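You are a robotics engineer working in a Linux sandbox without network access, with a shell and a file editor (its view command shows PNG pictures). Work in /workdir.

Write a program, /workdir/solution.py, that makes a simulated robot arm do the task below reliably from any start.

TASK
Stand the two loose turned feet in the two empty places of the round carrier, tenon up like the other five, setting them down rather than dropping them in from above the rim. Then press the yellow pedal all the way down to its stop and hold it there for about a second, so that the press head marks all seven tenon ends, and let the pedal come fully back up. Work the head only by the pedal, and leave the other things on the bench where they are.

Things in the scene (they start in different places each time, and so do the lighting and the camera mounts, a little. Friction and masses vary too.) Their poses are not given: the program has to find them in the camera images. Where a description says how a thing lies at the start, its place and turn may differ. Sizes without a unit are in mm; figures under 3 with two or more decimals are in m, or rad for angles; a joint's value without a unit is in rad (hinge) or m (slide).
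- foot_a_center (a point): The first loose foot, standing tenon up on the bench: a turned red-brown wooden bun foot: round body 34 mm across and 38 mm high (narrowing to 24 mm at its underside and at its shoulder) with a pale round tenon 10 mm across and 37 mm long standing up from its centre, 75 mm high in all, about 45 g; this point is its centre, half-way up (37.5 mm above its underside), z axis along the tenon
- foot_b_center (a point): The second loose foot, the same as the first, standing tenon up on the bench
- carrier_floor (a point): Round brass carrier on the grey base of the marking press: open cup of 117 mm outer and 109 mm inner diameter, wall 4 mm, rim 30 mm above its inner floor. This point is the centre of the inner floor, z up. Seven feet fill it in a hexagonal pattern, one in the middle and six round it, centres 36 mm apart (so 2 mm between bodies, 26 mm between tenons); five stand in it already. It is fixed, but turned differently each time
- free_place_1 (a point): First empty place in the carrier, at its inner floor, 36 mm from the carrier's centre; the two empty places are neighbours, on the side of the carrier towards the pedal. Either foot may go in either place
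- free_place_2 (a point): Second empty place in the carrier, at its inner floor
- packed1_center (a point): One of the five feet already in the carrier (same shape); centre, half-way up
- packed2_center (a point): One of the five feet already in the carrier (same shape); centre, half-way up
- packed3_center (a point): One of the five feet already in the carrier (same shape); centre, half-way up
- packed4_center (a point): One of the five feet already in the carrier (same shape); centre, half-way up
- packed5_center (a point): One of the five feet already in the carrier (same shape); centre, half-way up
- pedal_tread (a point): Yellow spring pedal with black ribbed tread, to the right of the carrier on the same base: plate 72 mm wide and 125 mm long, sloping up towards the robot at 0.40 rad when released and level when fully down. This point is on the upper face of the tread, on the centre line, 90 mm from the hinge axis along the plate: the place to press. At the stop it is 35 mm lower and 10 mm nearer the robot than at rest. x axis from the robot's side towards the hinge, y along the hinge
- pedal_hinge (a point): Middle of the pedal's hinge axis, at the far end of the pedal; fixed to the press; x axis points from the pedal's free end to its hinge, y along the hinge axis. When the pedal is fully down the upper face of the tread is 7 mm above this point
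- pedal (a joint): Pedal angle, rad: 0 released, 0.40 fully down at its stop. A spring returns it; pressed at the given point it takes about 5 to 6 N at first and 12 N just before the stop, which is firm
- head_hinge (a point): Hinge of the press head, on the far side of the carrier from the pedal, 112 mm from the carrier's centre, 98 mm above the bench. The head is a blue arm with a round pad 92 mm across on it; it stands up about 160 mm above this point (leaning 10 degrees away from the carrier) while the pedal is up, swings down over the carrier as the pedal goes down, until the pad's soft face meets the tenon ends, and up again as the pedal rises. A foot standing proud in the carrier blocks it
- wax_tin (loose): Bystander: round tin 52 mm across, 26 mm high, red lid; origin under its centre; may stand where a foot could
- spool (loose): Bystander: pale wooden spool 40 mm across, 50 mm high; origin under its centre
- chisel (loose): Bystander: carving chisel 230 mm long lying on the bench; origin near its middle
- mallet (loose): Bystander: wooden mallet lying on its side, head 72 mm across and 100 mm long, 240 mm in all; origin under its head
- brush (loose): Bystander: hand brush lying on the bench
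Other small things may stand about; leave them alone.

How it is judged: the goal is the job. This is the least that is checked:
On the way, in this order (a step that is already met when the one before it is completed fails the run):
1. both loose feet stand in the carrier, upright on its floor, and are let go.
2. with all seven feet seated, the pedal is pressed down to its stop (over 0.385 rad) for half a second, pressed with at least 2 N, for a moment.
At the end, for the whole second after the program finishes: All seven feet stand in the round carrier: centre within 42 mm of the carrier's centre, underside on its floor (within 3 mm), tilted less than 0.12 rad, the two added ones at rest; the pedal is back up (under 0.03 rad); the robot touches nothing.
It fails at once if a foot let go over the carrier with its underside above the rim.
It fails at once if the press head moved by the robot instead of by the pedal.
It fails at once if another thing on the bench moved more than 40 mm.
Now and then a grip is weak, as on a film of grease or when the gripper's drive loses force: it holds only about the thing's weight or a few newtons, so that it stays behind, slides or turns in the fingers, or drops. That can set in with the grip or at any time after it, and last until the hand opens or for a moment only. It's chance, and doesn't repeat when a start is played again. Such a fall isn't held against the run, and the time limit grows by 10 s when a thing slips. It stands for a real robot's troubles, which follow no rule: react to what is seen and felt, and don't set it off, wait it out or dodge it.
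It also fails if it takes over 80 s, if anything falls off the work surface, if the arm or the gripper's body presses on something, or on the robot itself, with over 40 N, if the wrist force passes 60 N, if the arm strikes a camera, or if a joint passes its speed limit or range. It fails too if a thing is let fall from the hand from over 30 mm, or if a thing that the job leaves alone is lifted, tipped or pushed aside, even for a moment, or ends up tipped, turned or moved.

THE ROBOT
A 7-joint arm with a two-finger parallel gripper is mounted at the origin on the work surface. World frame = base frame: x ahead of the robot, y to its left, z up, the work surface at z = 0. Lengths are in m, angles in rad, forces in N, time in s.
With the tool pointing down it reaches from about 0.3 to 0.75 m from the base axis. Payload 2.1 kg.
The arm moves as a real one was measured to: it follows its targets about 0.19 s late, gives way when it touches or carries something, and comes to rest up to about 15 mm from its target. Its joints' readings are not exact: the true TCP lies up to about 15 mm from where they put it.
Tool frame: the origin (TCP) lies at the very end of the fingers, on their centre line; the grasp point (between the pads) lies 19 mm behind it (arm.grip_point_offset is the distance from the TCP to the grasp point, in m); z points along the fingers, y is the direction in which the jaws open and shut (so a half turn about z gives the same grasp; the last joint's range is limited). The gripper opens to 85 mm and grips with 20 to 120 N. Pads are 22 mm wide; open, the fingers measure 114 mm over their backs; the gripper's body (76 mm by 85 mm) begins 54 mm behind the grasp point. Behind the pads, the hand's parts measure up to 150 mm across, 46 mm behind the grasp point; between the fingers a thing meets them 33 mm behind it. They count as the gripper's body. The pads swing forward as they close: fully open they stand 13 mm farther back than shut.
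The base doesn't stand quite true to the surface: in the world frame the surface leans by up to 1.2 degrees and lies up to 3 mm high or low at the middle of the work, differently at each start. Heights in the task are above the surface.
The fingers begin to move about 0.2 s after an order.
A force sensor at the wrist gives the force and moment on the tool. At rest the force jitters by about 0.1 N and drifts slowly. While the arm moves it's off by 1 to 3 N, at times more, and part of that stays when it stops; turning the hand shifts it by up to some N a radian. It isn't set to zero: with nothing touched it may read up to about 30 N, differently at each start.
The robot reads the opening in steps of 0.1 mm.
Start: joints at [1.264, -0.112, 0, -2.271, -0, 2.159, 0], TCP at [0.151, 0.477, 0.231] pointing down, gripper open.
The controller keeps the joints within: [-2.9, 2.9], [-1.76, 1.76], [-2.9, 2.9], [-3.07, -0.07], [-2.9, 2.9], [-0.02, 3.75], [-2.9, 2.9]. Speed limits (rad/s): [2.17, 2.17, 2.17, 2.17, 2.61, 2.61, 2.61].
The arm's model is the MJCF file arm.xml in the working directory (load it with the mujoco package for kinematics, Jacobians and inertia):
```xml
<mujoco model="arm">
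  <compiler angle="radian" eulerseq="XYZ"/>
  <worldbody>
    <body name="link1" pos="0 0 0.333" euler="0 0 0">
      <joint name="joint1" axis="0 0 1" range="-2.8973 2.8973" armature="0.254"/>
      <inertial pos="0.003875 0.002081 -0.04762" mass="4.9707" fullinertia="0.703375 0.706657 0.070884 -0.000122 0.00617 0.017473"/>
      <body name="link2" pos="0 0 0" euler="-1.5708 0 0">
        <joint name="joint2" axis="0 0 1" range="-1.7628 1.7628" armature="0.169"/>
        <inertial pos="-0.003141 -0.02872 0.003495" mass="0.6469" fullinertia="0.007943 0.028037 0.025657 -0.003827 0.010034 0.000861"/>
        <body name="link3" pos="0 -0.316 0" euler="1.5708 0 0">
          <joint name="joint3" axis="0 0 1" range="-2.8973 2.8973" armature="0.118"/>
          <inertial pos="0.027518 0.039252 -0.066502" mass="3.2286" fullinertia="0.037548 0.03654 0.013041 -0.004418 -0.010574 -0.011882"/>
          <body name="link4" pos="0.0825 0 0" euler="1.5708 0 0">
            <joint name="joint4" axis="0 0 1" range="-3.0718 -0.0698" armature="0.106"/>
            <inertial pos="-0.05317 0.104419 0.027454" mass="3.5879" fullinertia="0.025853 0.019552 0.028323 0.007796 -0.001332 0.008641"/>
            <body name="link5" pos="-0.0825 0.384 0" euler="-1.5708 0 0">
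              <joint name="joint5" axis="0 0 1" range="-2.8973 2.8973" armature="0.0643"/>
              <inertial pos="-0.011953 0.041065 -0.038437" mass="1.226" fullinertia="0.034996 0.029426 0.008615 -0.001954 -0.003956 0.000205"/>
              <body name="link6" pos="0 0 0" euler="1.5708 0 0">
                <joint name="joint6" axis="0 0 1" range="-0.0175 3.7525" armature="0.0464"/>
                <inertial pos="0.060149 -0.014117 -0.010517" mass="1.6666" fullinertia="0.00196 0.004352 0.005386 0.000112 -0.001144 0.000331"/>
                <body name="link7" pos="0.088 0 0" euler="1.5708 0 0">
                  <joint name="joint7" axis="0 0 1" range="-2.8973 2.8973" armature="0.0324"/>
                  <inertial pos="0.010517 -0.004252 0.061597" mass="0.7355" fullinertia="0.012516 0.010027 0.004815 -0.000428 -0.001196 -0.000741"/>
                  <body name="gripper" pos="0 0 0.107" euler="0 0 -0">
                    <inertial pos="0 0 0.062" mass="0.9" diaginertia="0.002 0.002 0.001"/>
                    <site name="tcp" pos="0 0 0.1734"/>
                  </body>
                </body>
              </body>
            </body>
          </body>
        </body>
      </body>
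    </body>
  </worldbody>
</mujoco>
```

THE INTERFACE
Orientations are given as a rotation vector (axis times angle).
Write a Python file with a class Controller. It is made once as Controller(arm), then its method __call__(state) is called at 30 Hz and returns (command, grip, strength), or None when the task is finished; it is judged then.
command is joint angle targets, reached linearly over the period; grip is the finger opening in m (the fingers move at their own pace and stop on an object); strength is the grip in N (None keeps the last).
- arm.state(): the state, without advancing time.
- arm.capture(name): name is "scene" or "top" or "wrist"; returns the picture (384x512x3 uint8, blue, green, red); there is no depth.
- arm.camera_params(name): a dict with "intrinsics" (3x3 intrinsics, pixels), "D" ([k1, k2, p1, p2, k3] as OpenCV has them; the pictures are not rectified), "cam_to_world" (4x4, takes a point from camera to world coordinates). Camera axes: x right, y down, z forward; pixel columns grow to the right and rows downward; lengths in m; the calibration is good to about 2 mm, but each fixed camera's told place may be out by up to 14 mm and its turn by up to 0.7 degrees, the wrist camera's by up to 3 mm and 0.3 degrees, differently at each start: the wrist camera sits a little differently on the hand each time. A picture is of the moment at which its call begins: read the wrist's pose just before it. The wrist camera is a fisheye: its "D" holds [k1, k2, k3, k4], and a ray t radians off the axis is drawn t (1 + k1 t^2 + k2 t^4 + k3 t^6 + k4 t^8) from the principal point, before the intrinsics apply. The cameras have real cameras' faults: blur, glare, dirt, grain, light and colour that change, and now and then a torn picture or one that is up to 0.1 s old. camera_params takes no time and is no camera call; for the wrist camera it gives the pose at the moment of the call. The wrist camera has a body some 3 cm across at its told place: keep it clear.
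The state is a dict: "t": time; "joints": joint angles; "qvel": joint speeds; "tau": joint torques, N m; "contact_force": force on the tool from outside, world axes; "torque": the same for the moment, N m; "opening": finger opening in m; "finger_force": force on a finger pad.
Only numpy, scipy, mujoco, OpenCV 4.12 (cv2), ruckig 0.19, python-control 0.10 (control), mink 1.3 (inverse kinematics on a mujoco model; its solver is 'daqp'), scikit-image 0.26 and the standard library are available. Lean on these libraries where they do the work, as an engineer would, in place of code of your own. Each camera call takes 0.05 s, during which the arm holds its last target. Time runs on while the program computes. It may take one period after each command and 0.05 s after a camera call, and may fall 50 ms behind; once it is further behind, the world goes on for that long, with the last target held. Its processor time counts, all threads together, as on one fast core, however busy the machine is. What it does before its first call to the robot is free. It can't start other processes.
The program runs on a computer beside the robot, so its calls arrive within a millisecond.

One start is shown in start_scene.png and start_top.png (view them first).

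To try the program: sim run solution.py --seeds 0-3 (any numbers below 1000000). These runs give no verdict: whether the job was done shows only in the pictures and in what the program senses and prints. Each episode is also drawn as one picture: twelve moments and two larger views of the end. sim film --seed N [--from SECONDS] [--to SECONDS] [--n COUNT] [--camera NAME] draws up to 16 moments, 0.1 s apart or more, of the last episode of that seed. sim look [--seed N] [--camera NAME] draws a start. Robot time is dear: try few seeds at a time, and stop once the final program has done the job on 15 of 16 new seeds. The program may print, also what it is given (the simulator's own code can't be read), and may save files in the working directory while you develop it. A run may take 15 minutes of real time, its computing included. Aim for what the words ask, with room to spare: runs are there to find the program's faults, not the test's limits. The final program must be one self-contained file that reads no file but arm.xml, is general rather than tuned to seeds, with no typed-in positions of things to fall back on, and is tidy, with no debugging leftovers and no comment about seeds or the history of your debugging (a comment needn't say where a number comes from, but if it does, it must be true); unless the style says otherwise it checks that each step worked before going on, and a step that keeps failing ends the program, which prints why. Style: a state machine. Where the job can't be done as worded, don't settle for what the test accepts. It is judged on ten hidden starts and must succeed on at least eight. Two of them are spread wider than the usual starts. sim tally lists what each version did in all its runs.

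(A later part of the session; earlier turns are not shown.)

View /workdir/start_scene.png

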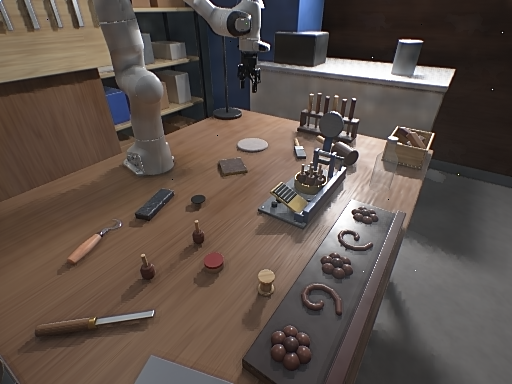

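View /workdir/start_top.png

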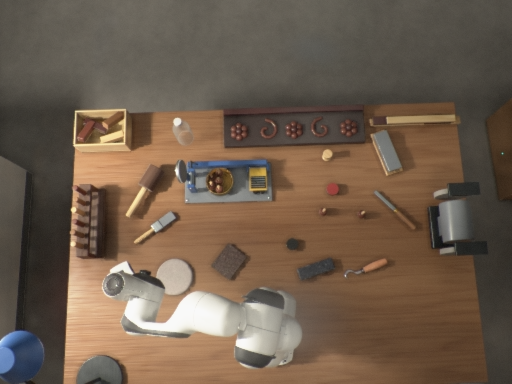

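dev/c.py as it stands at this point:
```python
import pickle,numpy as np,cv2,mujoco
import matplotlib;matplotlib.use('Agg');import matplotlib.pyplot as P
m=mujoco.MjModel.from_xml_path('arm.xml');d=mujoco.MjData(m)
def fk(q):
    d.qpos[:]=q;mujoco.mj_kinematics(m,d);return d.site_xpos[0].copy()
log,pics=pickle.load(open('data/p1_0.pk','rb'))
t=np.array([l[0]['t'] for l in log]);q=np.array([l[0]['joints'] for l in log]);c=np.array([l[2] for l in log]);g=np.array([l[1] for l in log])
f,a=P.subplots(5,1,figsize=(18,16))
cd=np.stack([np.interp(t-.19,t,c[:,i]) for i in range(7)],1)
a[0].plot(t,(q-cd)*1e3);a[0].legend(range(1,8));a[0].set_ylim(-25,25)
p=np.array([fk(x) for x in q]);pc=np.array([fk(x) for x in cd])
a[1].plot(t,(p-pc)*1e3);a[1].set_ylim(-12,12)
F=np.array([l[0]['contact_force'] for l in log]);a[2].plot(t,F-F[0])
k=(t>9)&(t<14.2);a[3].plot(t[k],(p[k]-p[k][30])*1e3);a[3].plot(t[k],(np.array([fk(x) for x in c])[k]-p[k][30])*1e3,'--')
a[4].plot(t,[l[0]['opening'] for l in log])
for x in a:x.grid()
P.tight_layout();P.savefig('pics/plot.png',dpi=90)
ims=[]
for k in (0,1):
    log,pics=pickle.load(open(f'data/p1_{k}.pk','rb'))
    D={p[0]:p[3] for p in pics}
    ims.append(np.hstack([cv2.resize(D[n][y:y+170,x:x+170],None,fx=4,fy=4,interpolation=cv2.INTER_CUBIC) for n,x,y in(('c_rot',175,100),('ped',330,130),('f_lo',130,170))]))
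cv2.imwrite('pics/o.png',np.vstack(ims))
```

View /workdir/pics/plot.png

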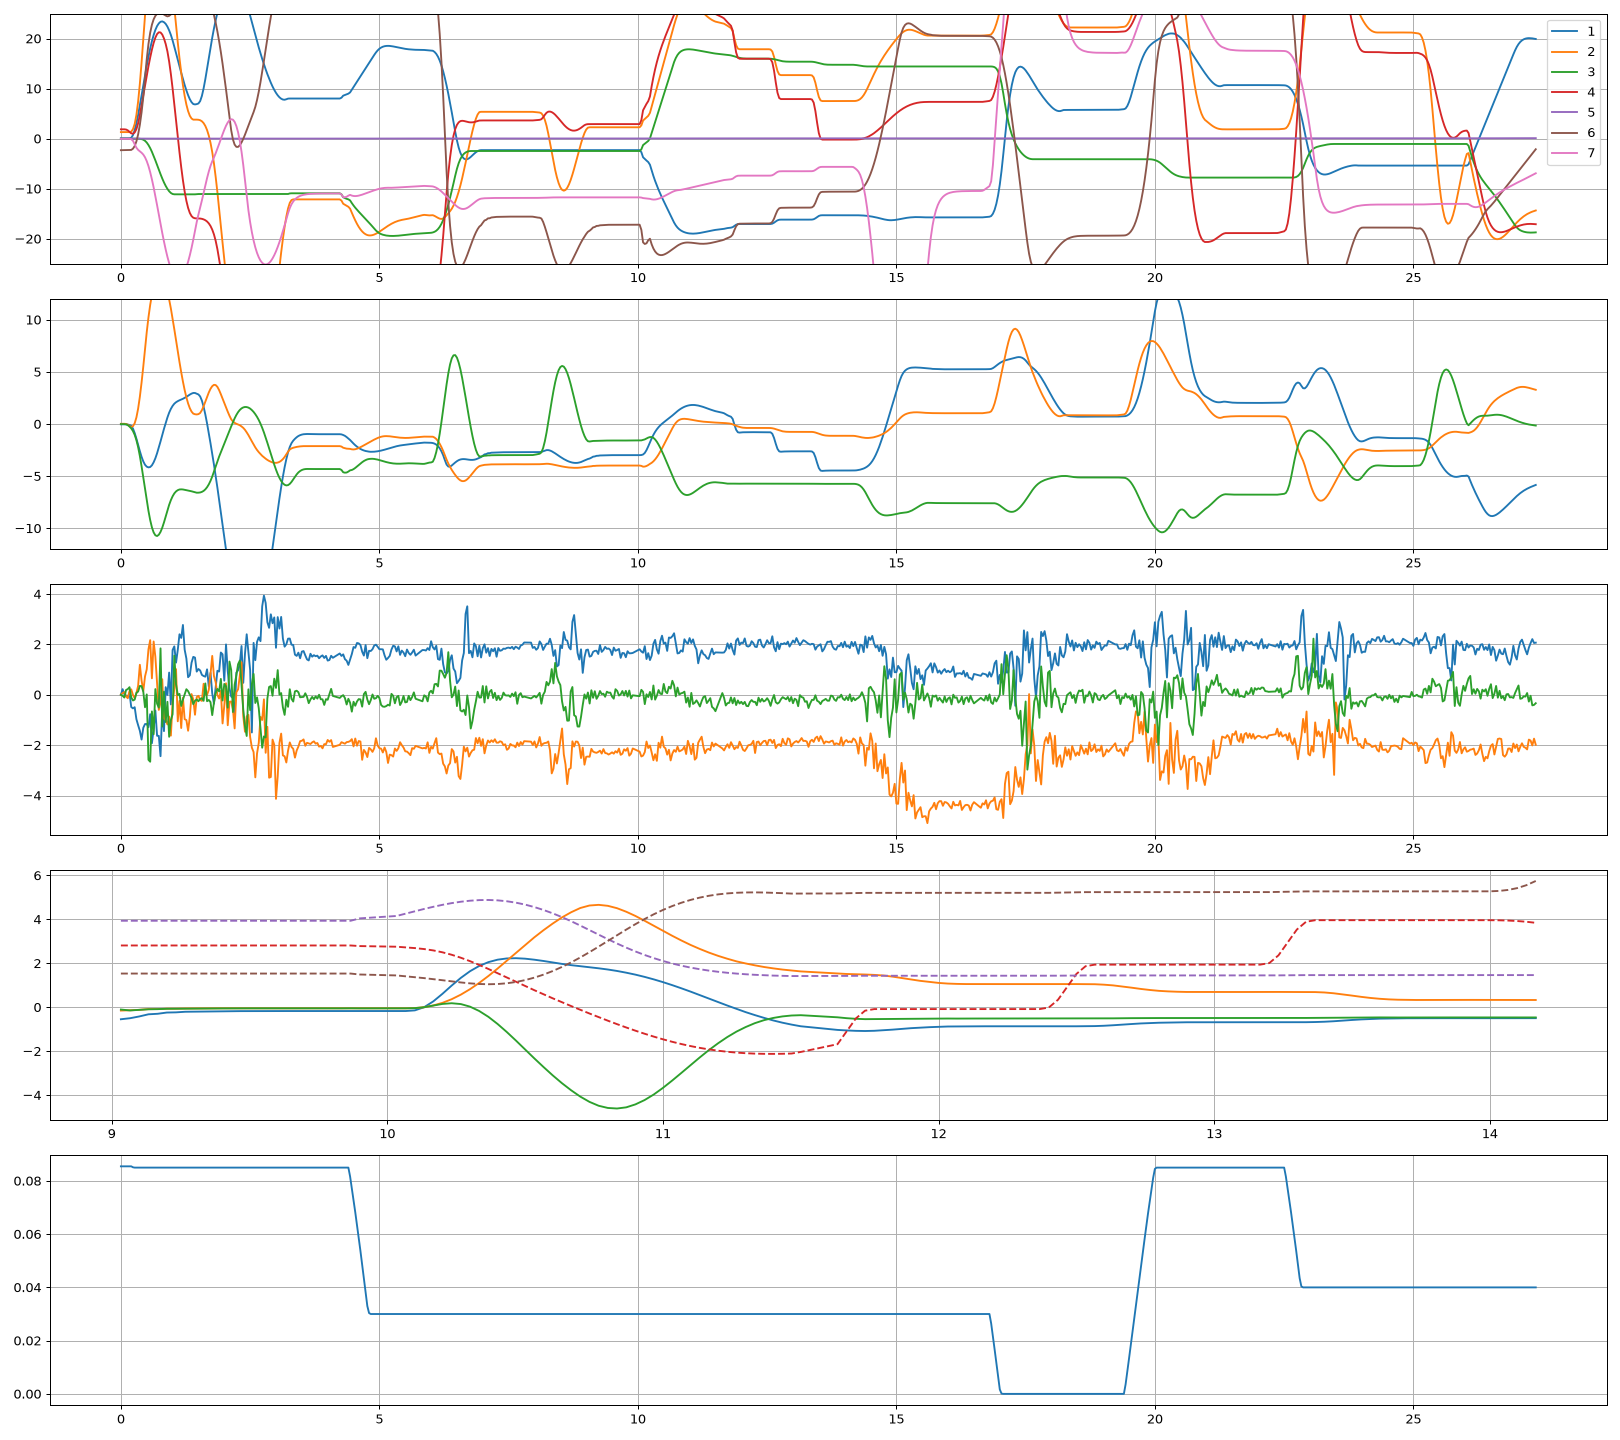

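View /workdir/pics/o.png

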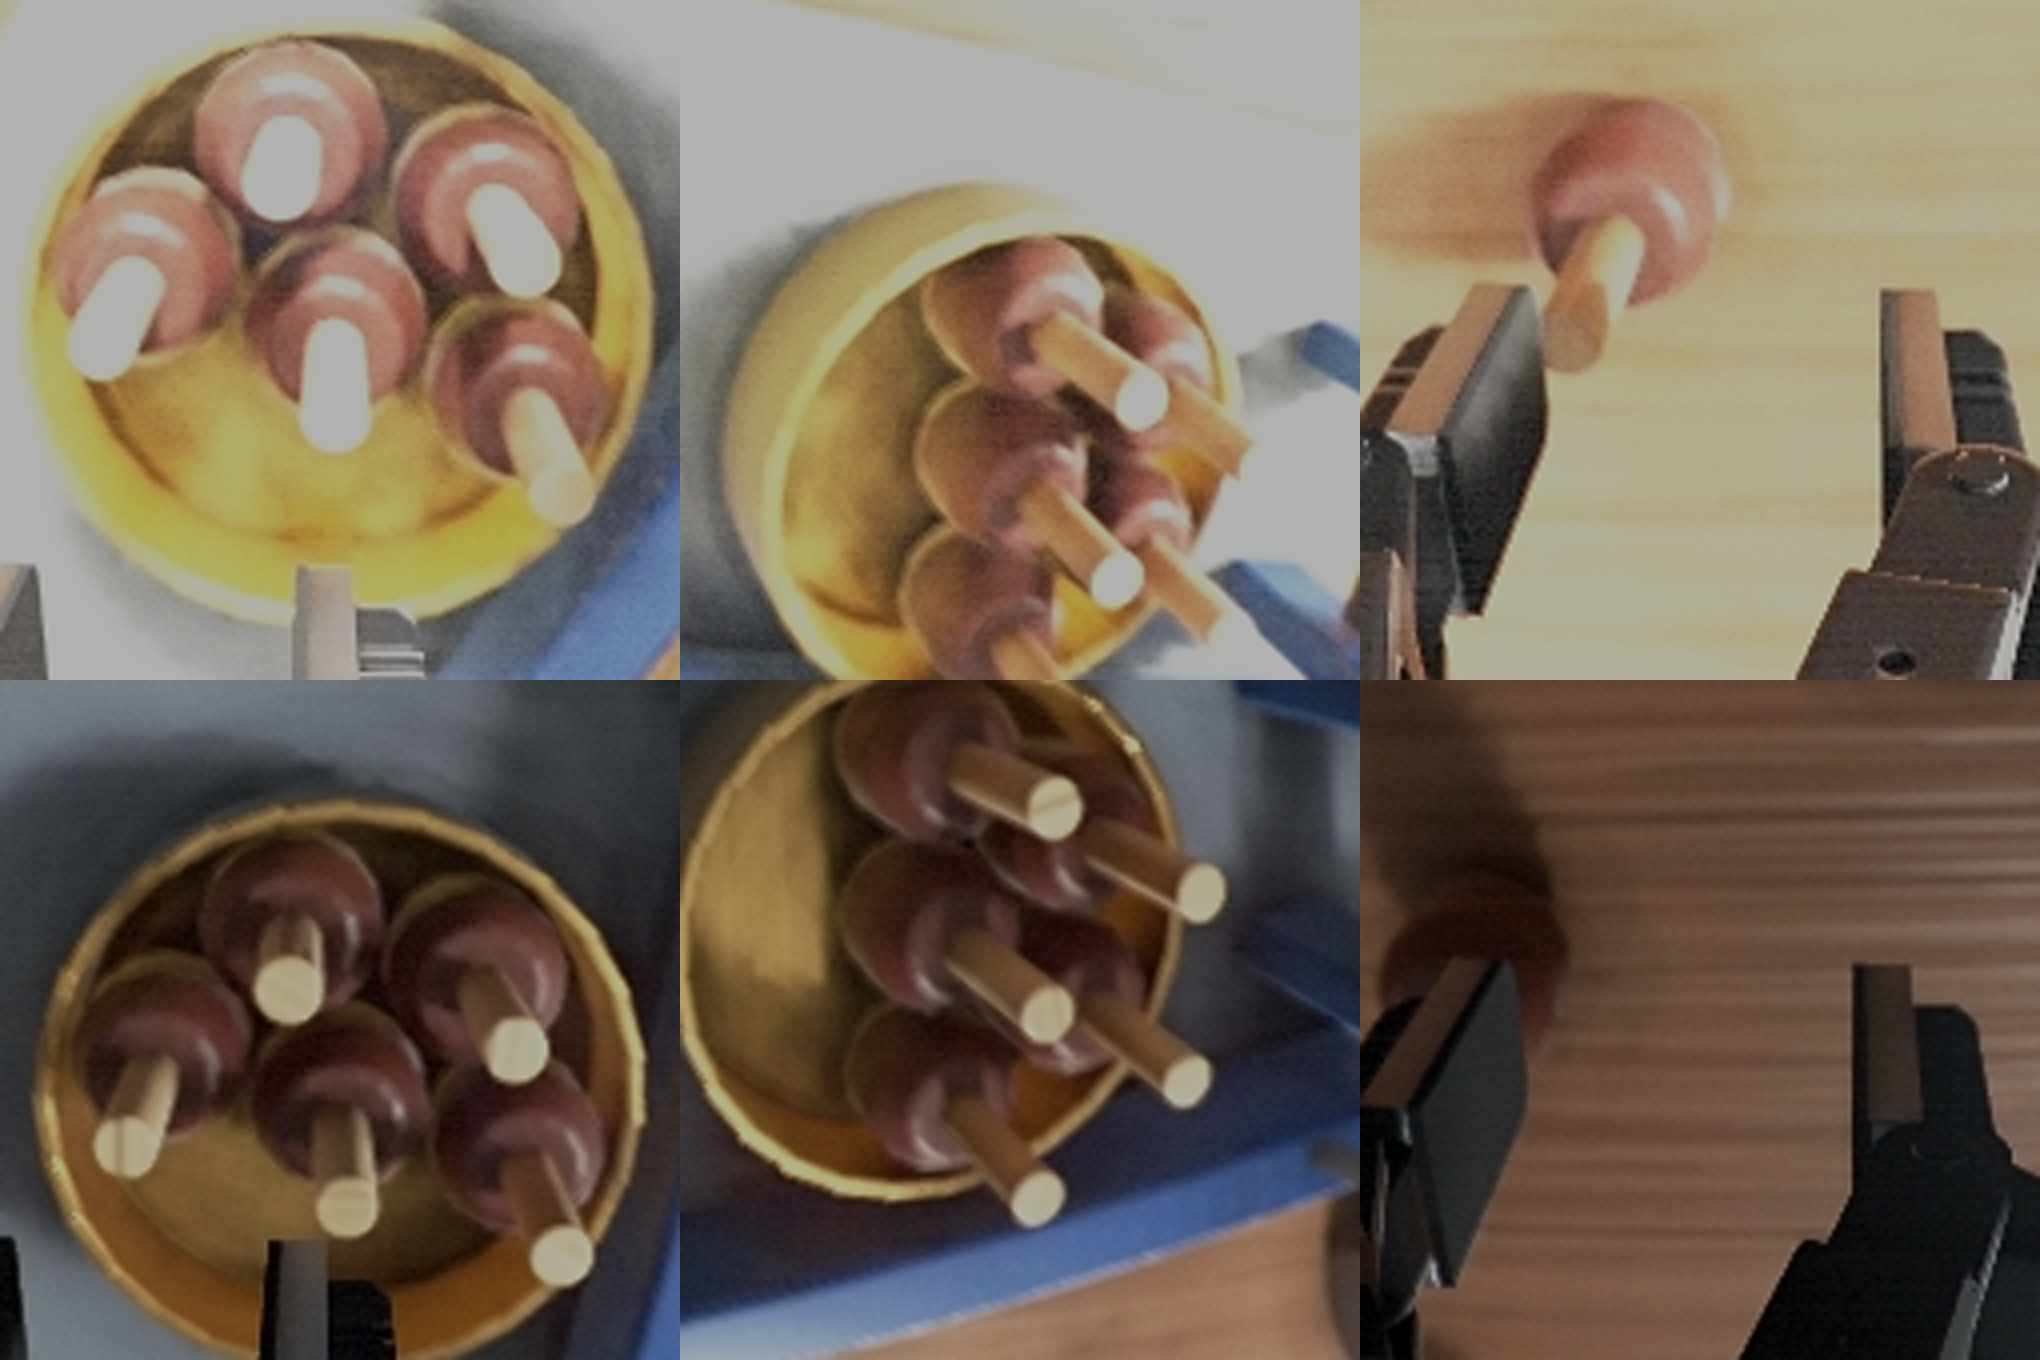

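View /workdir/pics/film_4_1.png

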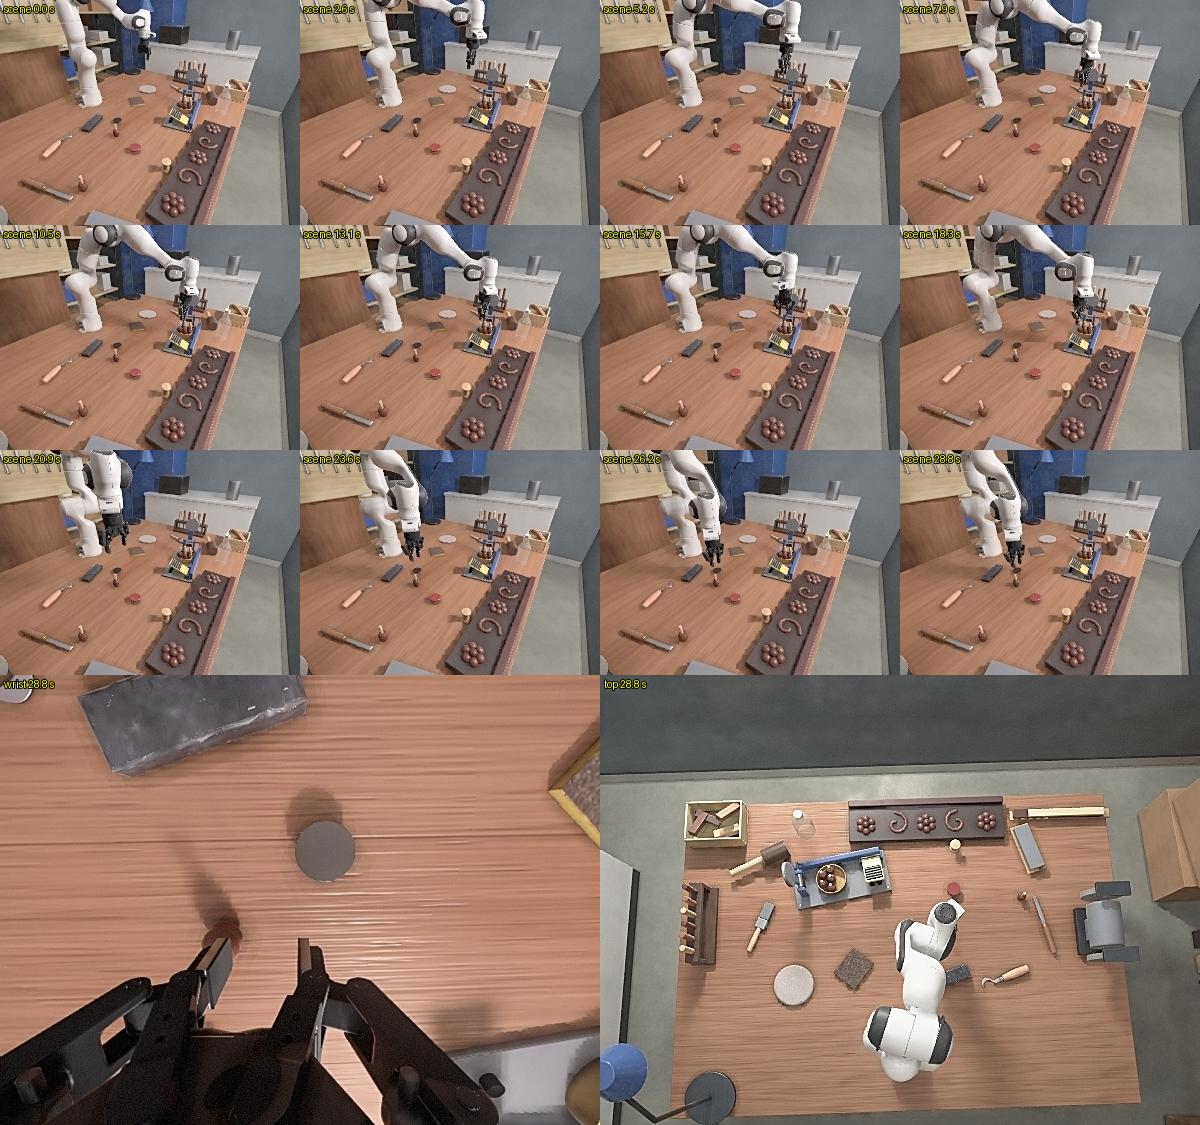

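```bash
cd /workdir; cat > dev/id.py <<'E'
import pickle,numpy as np,mujoco
np.set_printoptions(precision=3,suppress=True,linewidth=150)
import matplotlib;matplotlib.use('Agg');import matplotlib.pyplot as P
from scipy.optimize import least_squares
m=mujoco.MjModel.from_xml_path('arm.xml');d=mujoco.MjData(m)
log,pics=pickle.load(open('data/p1_0.pk','rb'))
t=np.array([l[0]['t'] for l in log]);q=np.array([l[0]['joints'] for l in log]);c=np.array([l[2] for l in log]);v=np.array([l[0]['qvel'] for l in log]);tau=np.array([l[0]['tau'] for l in log])
acc=np.gradient(v,t,axis=0)
G=[];Js=[];Ma=[]
for i in range(len(t)):
    d.qpos[:]=q[i];d.qvel[:]=v[i];mujoco.mj_forward(m,d);G.append(d.qfrc_bias.copy())
    J=np.zeros((6,7));mujoco.mj_jacBody(m,d,J[:3],J[3:],m.body('gripper').id);Js.append(J)
    M=np.zeros(7);mujoco.mj_mulM(m,d,M,acc[i]);Ma.append(M)
G=np.array(G);Js=np.array(Js);Ma=np.array(Ma)
f,a=P.subplots(7,2,figsize=(20,16))
for j in range(7):
    a[j,0].plot(t,(tau-G)[:,j]);a[j,0].plot(t,Ma[:,j]);a[j,0].grid()
    a[j,1].plot(t,v[:,j]);a[j,1].plot(t,(c-q)[:,j]*5);a[j,1].grid();a[j,1].set_ylim(-.4,.4)
P.tight_layout();P.savefig('pics/plot.png',dpi=85)
E
python dev/id.py
```

View /workdir/pics/plot.png

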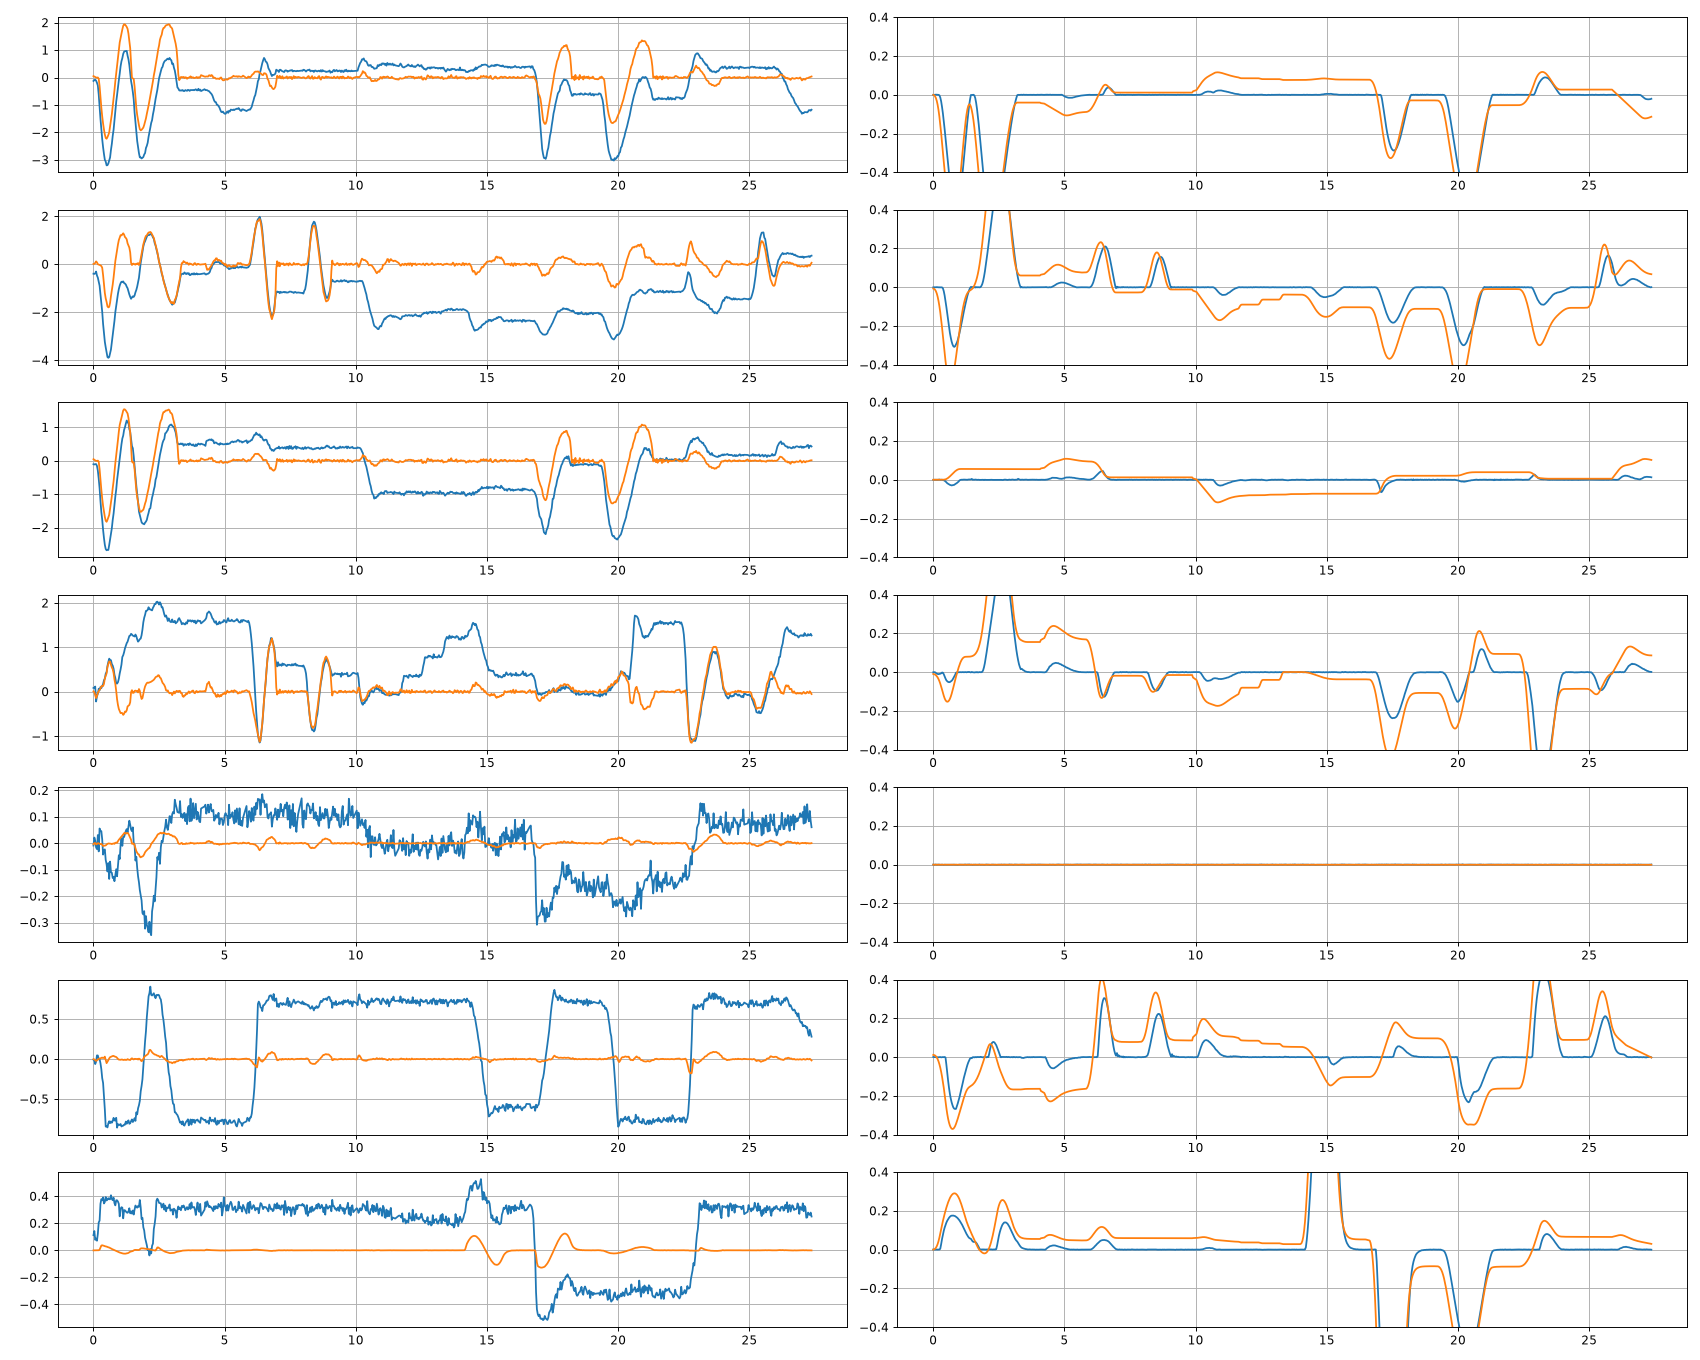

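```bash
cd /workdir; cat > dev/id2.py <<'E'
import pickle,numpy as np,mujoco,sys
np.set_printoptions(precision=3,suppress=True,linewidth=150)
from scipy.optimize import least_squares
m=mujoco.MjModel.from_xml_path('arm.xml');d=mujoco.MjData(m)
for fn in sys.argv[1:]:
  log,pics=pickle.load(open(fn,'rb'))[:2]
  t=np.array([l[0]['t'] for l in log]);q=np.array([l[0]['joints'] for l in log]);c=np.array([l[2] for l in log]);v=np.array([l[0]['qvel'] for l in log]);tau=np.array([l[0]['tau'] for l in log])
  acc=np.gradient(v,t,axis=0)
  G=[];Js=[];Ma=[];Z=[]
  for i in range(len(t)):
    d.qpos[:]=q[i];d.qvel[:]=v[i];mujoco.mj_forward(m,d);G.append(d.qfrc_bias.copy())
    J=np.zeros((6,7));mujoco.mj_jacBody(m,d,J[:3],J[3:],m.body('gripper').id);Js.append(J);Z.append(d.site_xmat[0].reshape(3,3)[:,2].copy())
    M=np.zeros(7);mujoco.mj_mulM(m,d,M,acc[i]);Ma.append(M)
  G=np.array(G);Js=np.array(Js);Ma=np.array(Ma);Z=np.array(Z)
  def model(x):
    cd=np.stack([np.interp(t-x[18],t,c[:,i]) for i in range(7)],1);e=cd-q
    J=Js.copy();J[:,:3]+=np.cross(J[:,3:],Z[:,:,None]*x[19],axis=1)
    w=np.einsum('nij,nj->ni',J,e)*np.repeat(x[14:16],3)-np.einsum('nij,nj->ni',J,v)*np.repeat(x[16:18],3)
    return e*x[:7]-v*x[7:14]+np.einsum('nij,ni->nj',J,w)
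  x0=np.r_[40,30,50,25,35,25,10,4,6,5,5,3,2,1,400,15,37,2,.04,0,np.zeros(7)]
  r=least_squares(lambda x:np.r_[(model(x)+x[20:]-(tau-G)).ravel(),1e-3*(x-x0)],x0,loss='soft_l1',f_scale=.05)
  print(r.x[:7],r.x[7:14],r.x[14:20],r.x[20:],(model(r.x)+r.x[20:]-tau+G).std(0))
  u=model(r.x)-Ma
  for j in range(7):
    o=[]
    for s in(1,-1):
      k=s*v[:,j]>.01
      if k.sum()>5:o.append((np.polyfit(v[k,j],u[k,j],1),u[k,j].mean().round(2),u[k,j].std().round(2)))
    print(j+1,o)
E
python dev/id2.py data/p1_0.pk data/p1_1.pk
```

```text
[ 35.736  27.941  51.443  26.453 118.792  25.427  10.471] [5.55  6.401 7.374 6.121 1.883 2.554 1.294] [397.134  14.081  35.636   1.897   0.096   0.002] [-0.377 -0.001 -0.292 -0.136  0.002 -0.064  0.087] [0.127 0.106 0.108 0.08  0.027 0.032 0.025]
1 [(array([-2.591,  0.903]), np.float64(0.81), np.float64(0.1)), (array([ 0.291, -0.798]), np.float64(-0.88), np.float64(0.19))]
2 [(array([-0.118,  0.119]), np.float64(0.1), np.float64(0.11)), (array([-0.132, -2.103]), np.float64(-2.09), np.float64(0.27))]
3 [(array([3.543, 0.73 ]), np.float64(0.8), np.float64(0.1)), (array([ 0.951, -0.646]), np.float64(-0.67), np.float64(0.07))]
4 [(array([-0.367,  1.677]), np.float64(1.63), np.float64(0.15)), (array([0.281, 0.103]), np.float64(0.07), np.float64(0.08))]
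5 []
6 [(array([-0.087,  0.776]), np.float64(0.76), np.float64(0.02)), (array([ 0.449, -0.658]), np.float64(-0.7), np.float64(0.06))]
7 [(array([0.048, 0.231]), np.float64(0.24), np.float64(0.02)), (array([ 0.053, -0.392]), np.float64(-0.42), np.float64(0.04))]
[35.314 29.266 53.153 25.843 45.1   23.938  8.724] [ 5.361  6.793  5.349  6.09  -5.049  2.431  1.152] [393.896  16.416  35.523   2.2     0.093  -0.002] [-0.168  0.345 -0.069  0.018  0.004 -0.045  0.088] [0.19  0.053 0.172 0.084 0.028 0.034 0.029]
1 [(array([-1.412,  0.916]), np.float64(0.83), np.float64(0.11)), (array([ 0.537, -0.834]), np.float64(-0.98), np.float64(0.22))]
2 [(array([0.054, 0.126]), np.float64(0.13), np.float64(0.08)), (array([-0.419, -2.238]), np.float64(-2.19), np.float64(0.35))]
3 [(array([4.594, 0.802]), np.float64(0.89), np.float64(0.12)), (array([-0.469, -0.796]), np.float64(-0.79), np.float64(0.07))]
4 [(array([-0.309,  1.647]), np.float64(1.6), np.float64(0.15)), (array([0.525, 0.167]), np.float64(0.09), np.float64(0.12))]
5 []
6 [(array([-0.082,  0.79 ]), np.float64(0.78), np.float64(0.03)), (array([ 0.423, -0.647]), np.float64(-0.68), np.float64(0.07))]
7 [(array([0.042, 0.236]), np.float64(0.25), np.float64(0.04)), (array([ 0.048, -0.392]), np.float64(-0.42), np.float64(0.05))]
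```

```bash
cd /workdir; python - <<'E'
s=open('dev/id2.py').read()
s=s.replace("cd=np.stack([np.interp(t-x[18],t,c[:,i]) for i in range(7)],1);e=cd-q",
"""tf=np.arange(0,t[-1]+.1,.002);al=1-np.exp(-.002/abs(x[27]))
    kt=np.ravel(np.c_[t,t+1/30-1e-4]);kc=np.stack([np.vstack([c[:1],c[:-1]]),c],1).reshape(-1,7)
    cf=np.stack([np.interp(tf-x[18],kt,kc[:,i]) for i in range(7)],1);cf=lfilter([al],[1,al-1],cf-cf[0],axis=0)+cf[0]
    cd=np.stack([np.interp(t,tf,cf[:,i]) for i in range(7)],1);e=cd-q""").replace("x[20:]","x[20:27]").replace("np.zeros(7)]","np.zeros(7),.03]").replace("import pickle","from scipy.signal import lfilter\nimport pickle").replace("r.x[14:20],","r.x[14:20],r.x[27],")
s+="""
import matplotlib;matplotlib.use('Agg');import matplotlib.pyplot as P
f,a=P.subplots(7,2,figsize=(20,14))
for j in range(7):
    a[j,0].plot(t,(model(r.x)+r.x[20:27]-tau+G)[:,j]);a[j,0].plot(t,v[:,j]);a[j,1].plot(v[:,j],u[:,j],'.-',lw=.3);a[j,1].set_xlim(-.3,.3)
P.tight_layout();P.savefig('pics/plot.png',dpi=80)
"""
open('dev/id2.py','w').write(s)
E
python dev/id2.py data/p1_0.pk data/p1_1.pk
```

View /workdir/pics/plot.png

```text
[35.731 27.91  51.469 26.441 35.74  25.431 10.462] [5.549 6.396 7.389 6.118 2.584 2.555 1.292] [397.427  14.1    35.662   1.899   0.063   0.001] 0.0002916752738171096 [-0.377 -0.    -0.292 -0.137 -0.001 -0.064  0.087] [0.127 0.106 0.108 0.079 0.027 0.032 0.025]
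1 [(array([-2.591,  0.903]), np.float64(0.81), np.float64(0.1)), (array([ 0.289, -0.798]), np.float64(-0.88), np.float64(0.19))]
2 [(array([-0.118,  0.119]), np.float64(0.1), np.float64(0.11)), (array([-0.134, -2.104]), np.float64(-2.09), np.float64(0.27))]
3 [(array([3.535, 0.73 ]), np.float64(0.8), np.float64(0.1)), (array([ 0.961, -0.645]), np.float64(-0.67), np.float64(0.07))]
4 [(array([-0.367,  1.677]), np.float64(1.63), np.float64(0.15)), (array([0.281, 0.104]), np.float64(0.07), np.float64(0.08))]
5 []
6 [(array([-0.087,  0.776]), np.float64(0.77), np.float64(0.02)), (array([ 0.447, -0.658]), np.float64(-0.7), np.float64(0.06))]
7 [(array([0.048, 0.231]), np.float64(0.24), np.float64(0.02)), (array([ 0.053, -0.392]), np.float64(-0.42), np.float64(0.04))]
[35.255 29.836 53.281 25.706 47.273 24.161  8.747] [ 5.035  6.627  5.183  5.781 -4.719  2.214  1.061] [393.63   16.115  31.923   2.      0.015  -0.002] 0.055209884411982185 [-0.169  0.347 -0.07   0.022  0.004 -0.043  0.089] [0.186 0.054 0.168 0.084 0.028 0.032 0.032]
1 [(array([-1.436,  0.911]), np.float64(0.82), np.float64(0.11)), (array([ 0.492, -0.828]), np.float64(-0.97), np.float64(0.21))]
2 [(array([0.05 , 0.124]), np.float64(0.13), np.float64(0.08)), (array([-0.431, -2.241]), np.float64(-2.19), np.float64(0.35))]
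3 [(array([4.216, 0.806]), np.float64(0.89), np.float64(0.12)), (array([-1.225, -0.818]), np.float64(-0.79), np.float64(0.09))]
4 [(array([-0.319,  1.647]), np.float64(1.59), np.float64(0.16)), (array([0.531, 0.17 ]), np.float64(0.1), np.float64(0.13))]
5 []
6 [(array([-0.079,  0.788]), np.float64(0.78), np.float64(0.03)), (array([ 0.419, -0.649]), np.float64(-0.68), np.float64(0.07))]
7 [(array([0.043, 0.237]), np.float64(0.25), np.float64(0.04)), (array([ 0.045, -0.396]), np.float64(-0.42), np.float64(0.05))]
```

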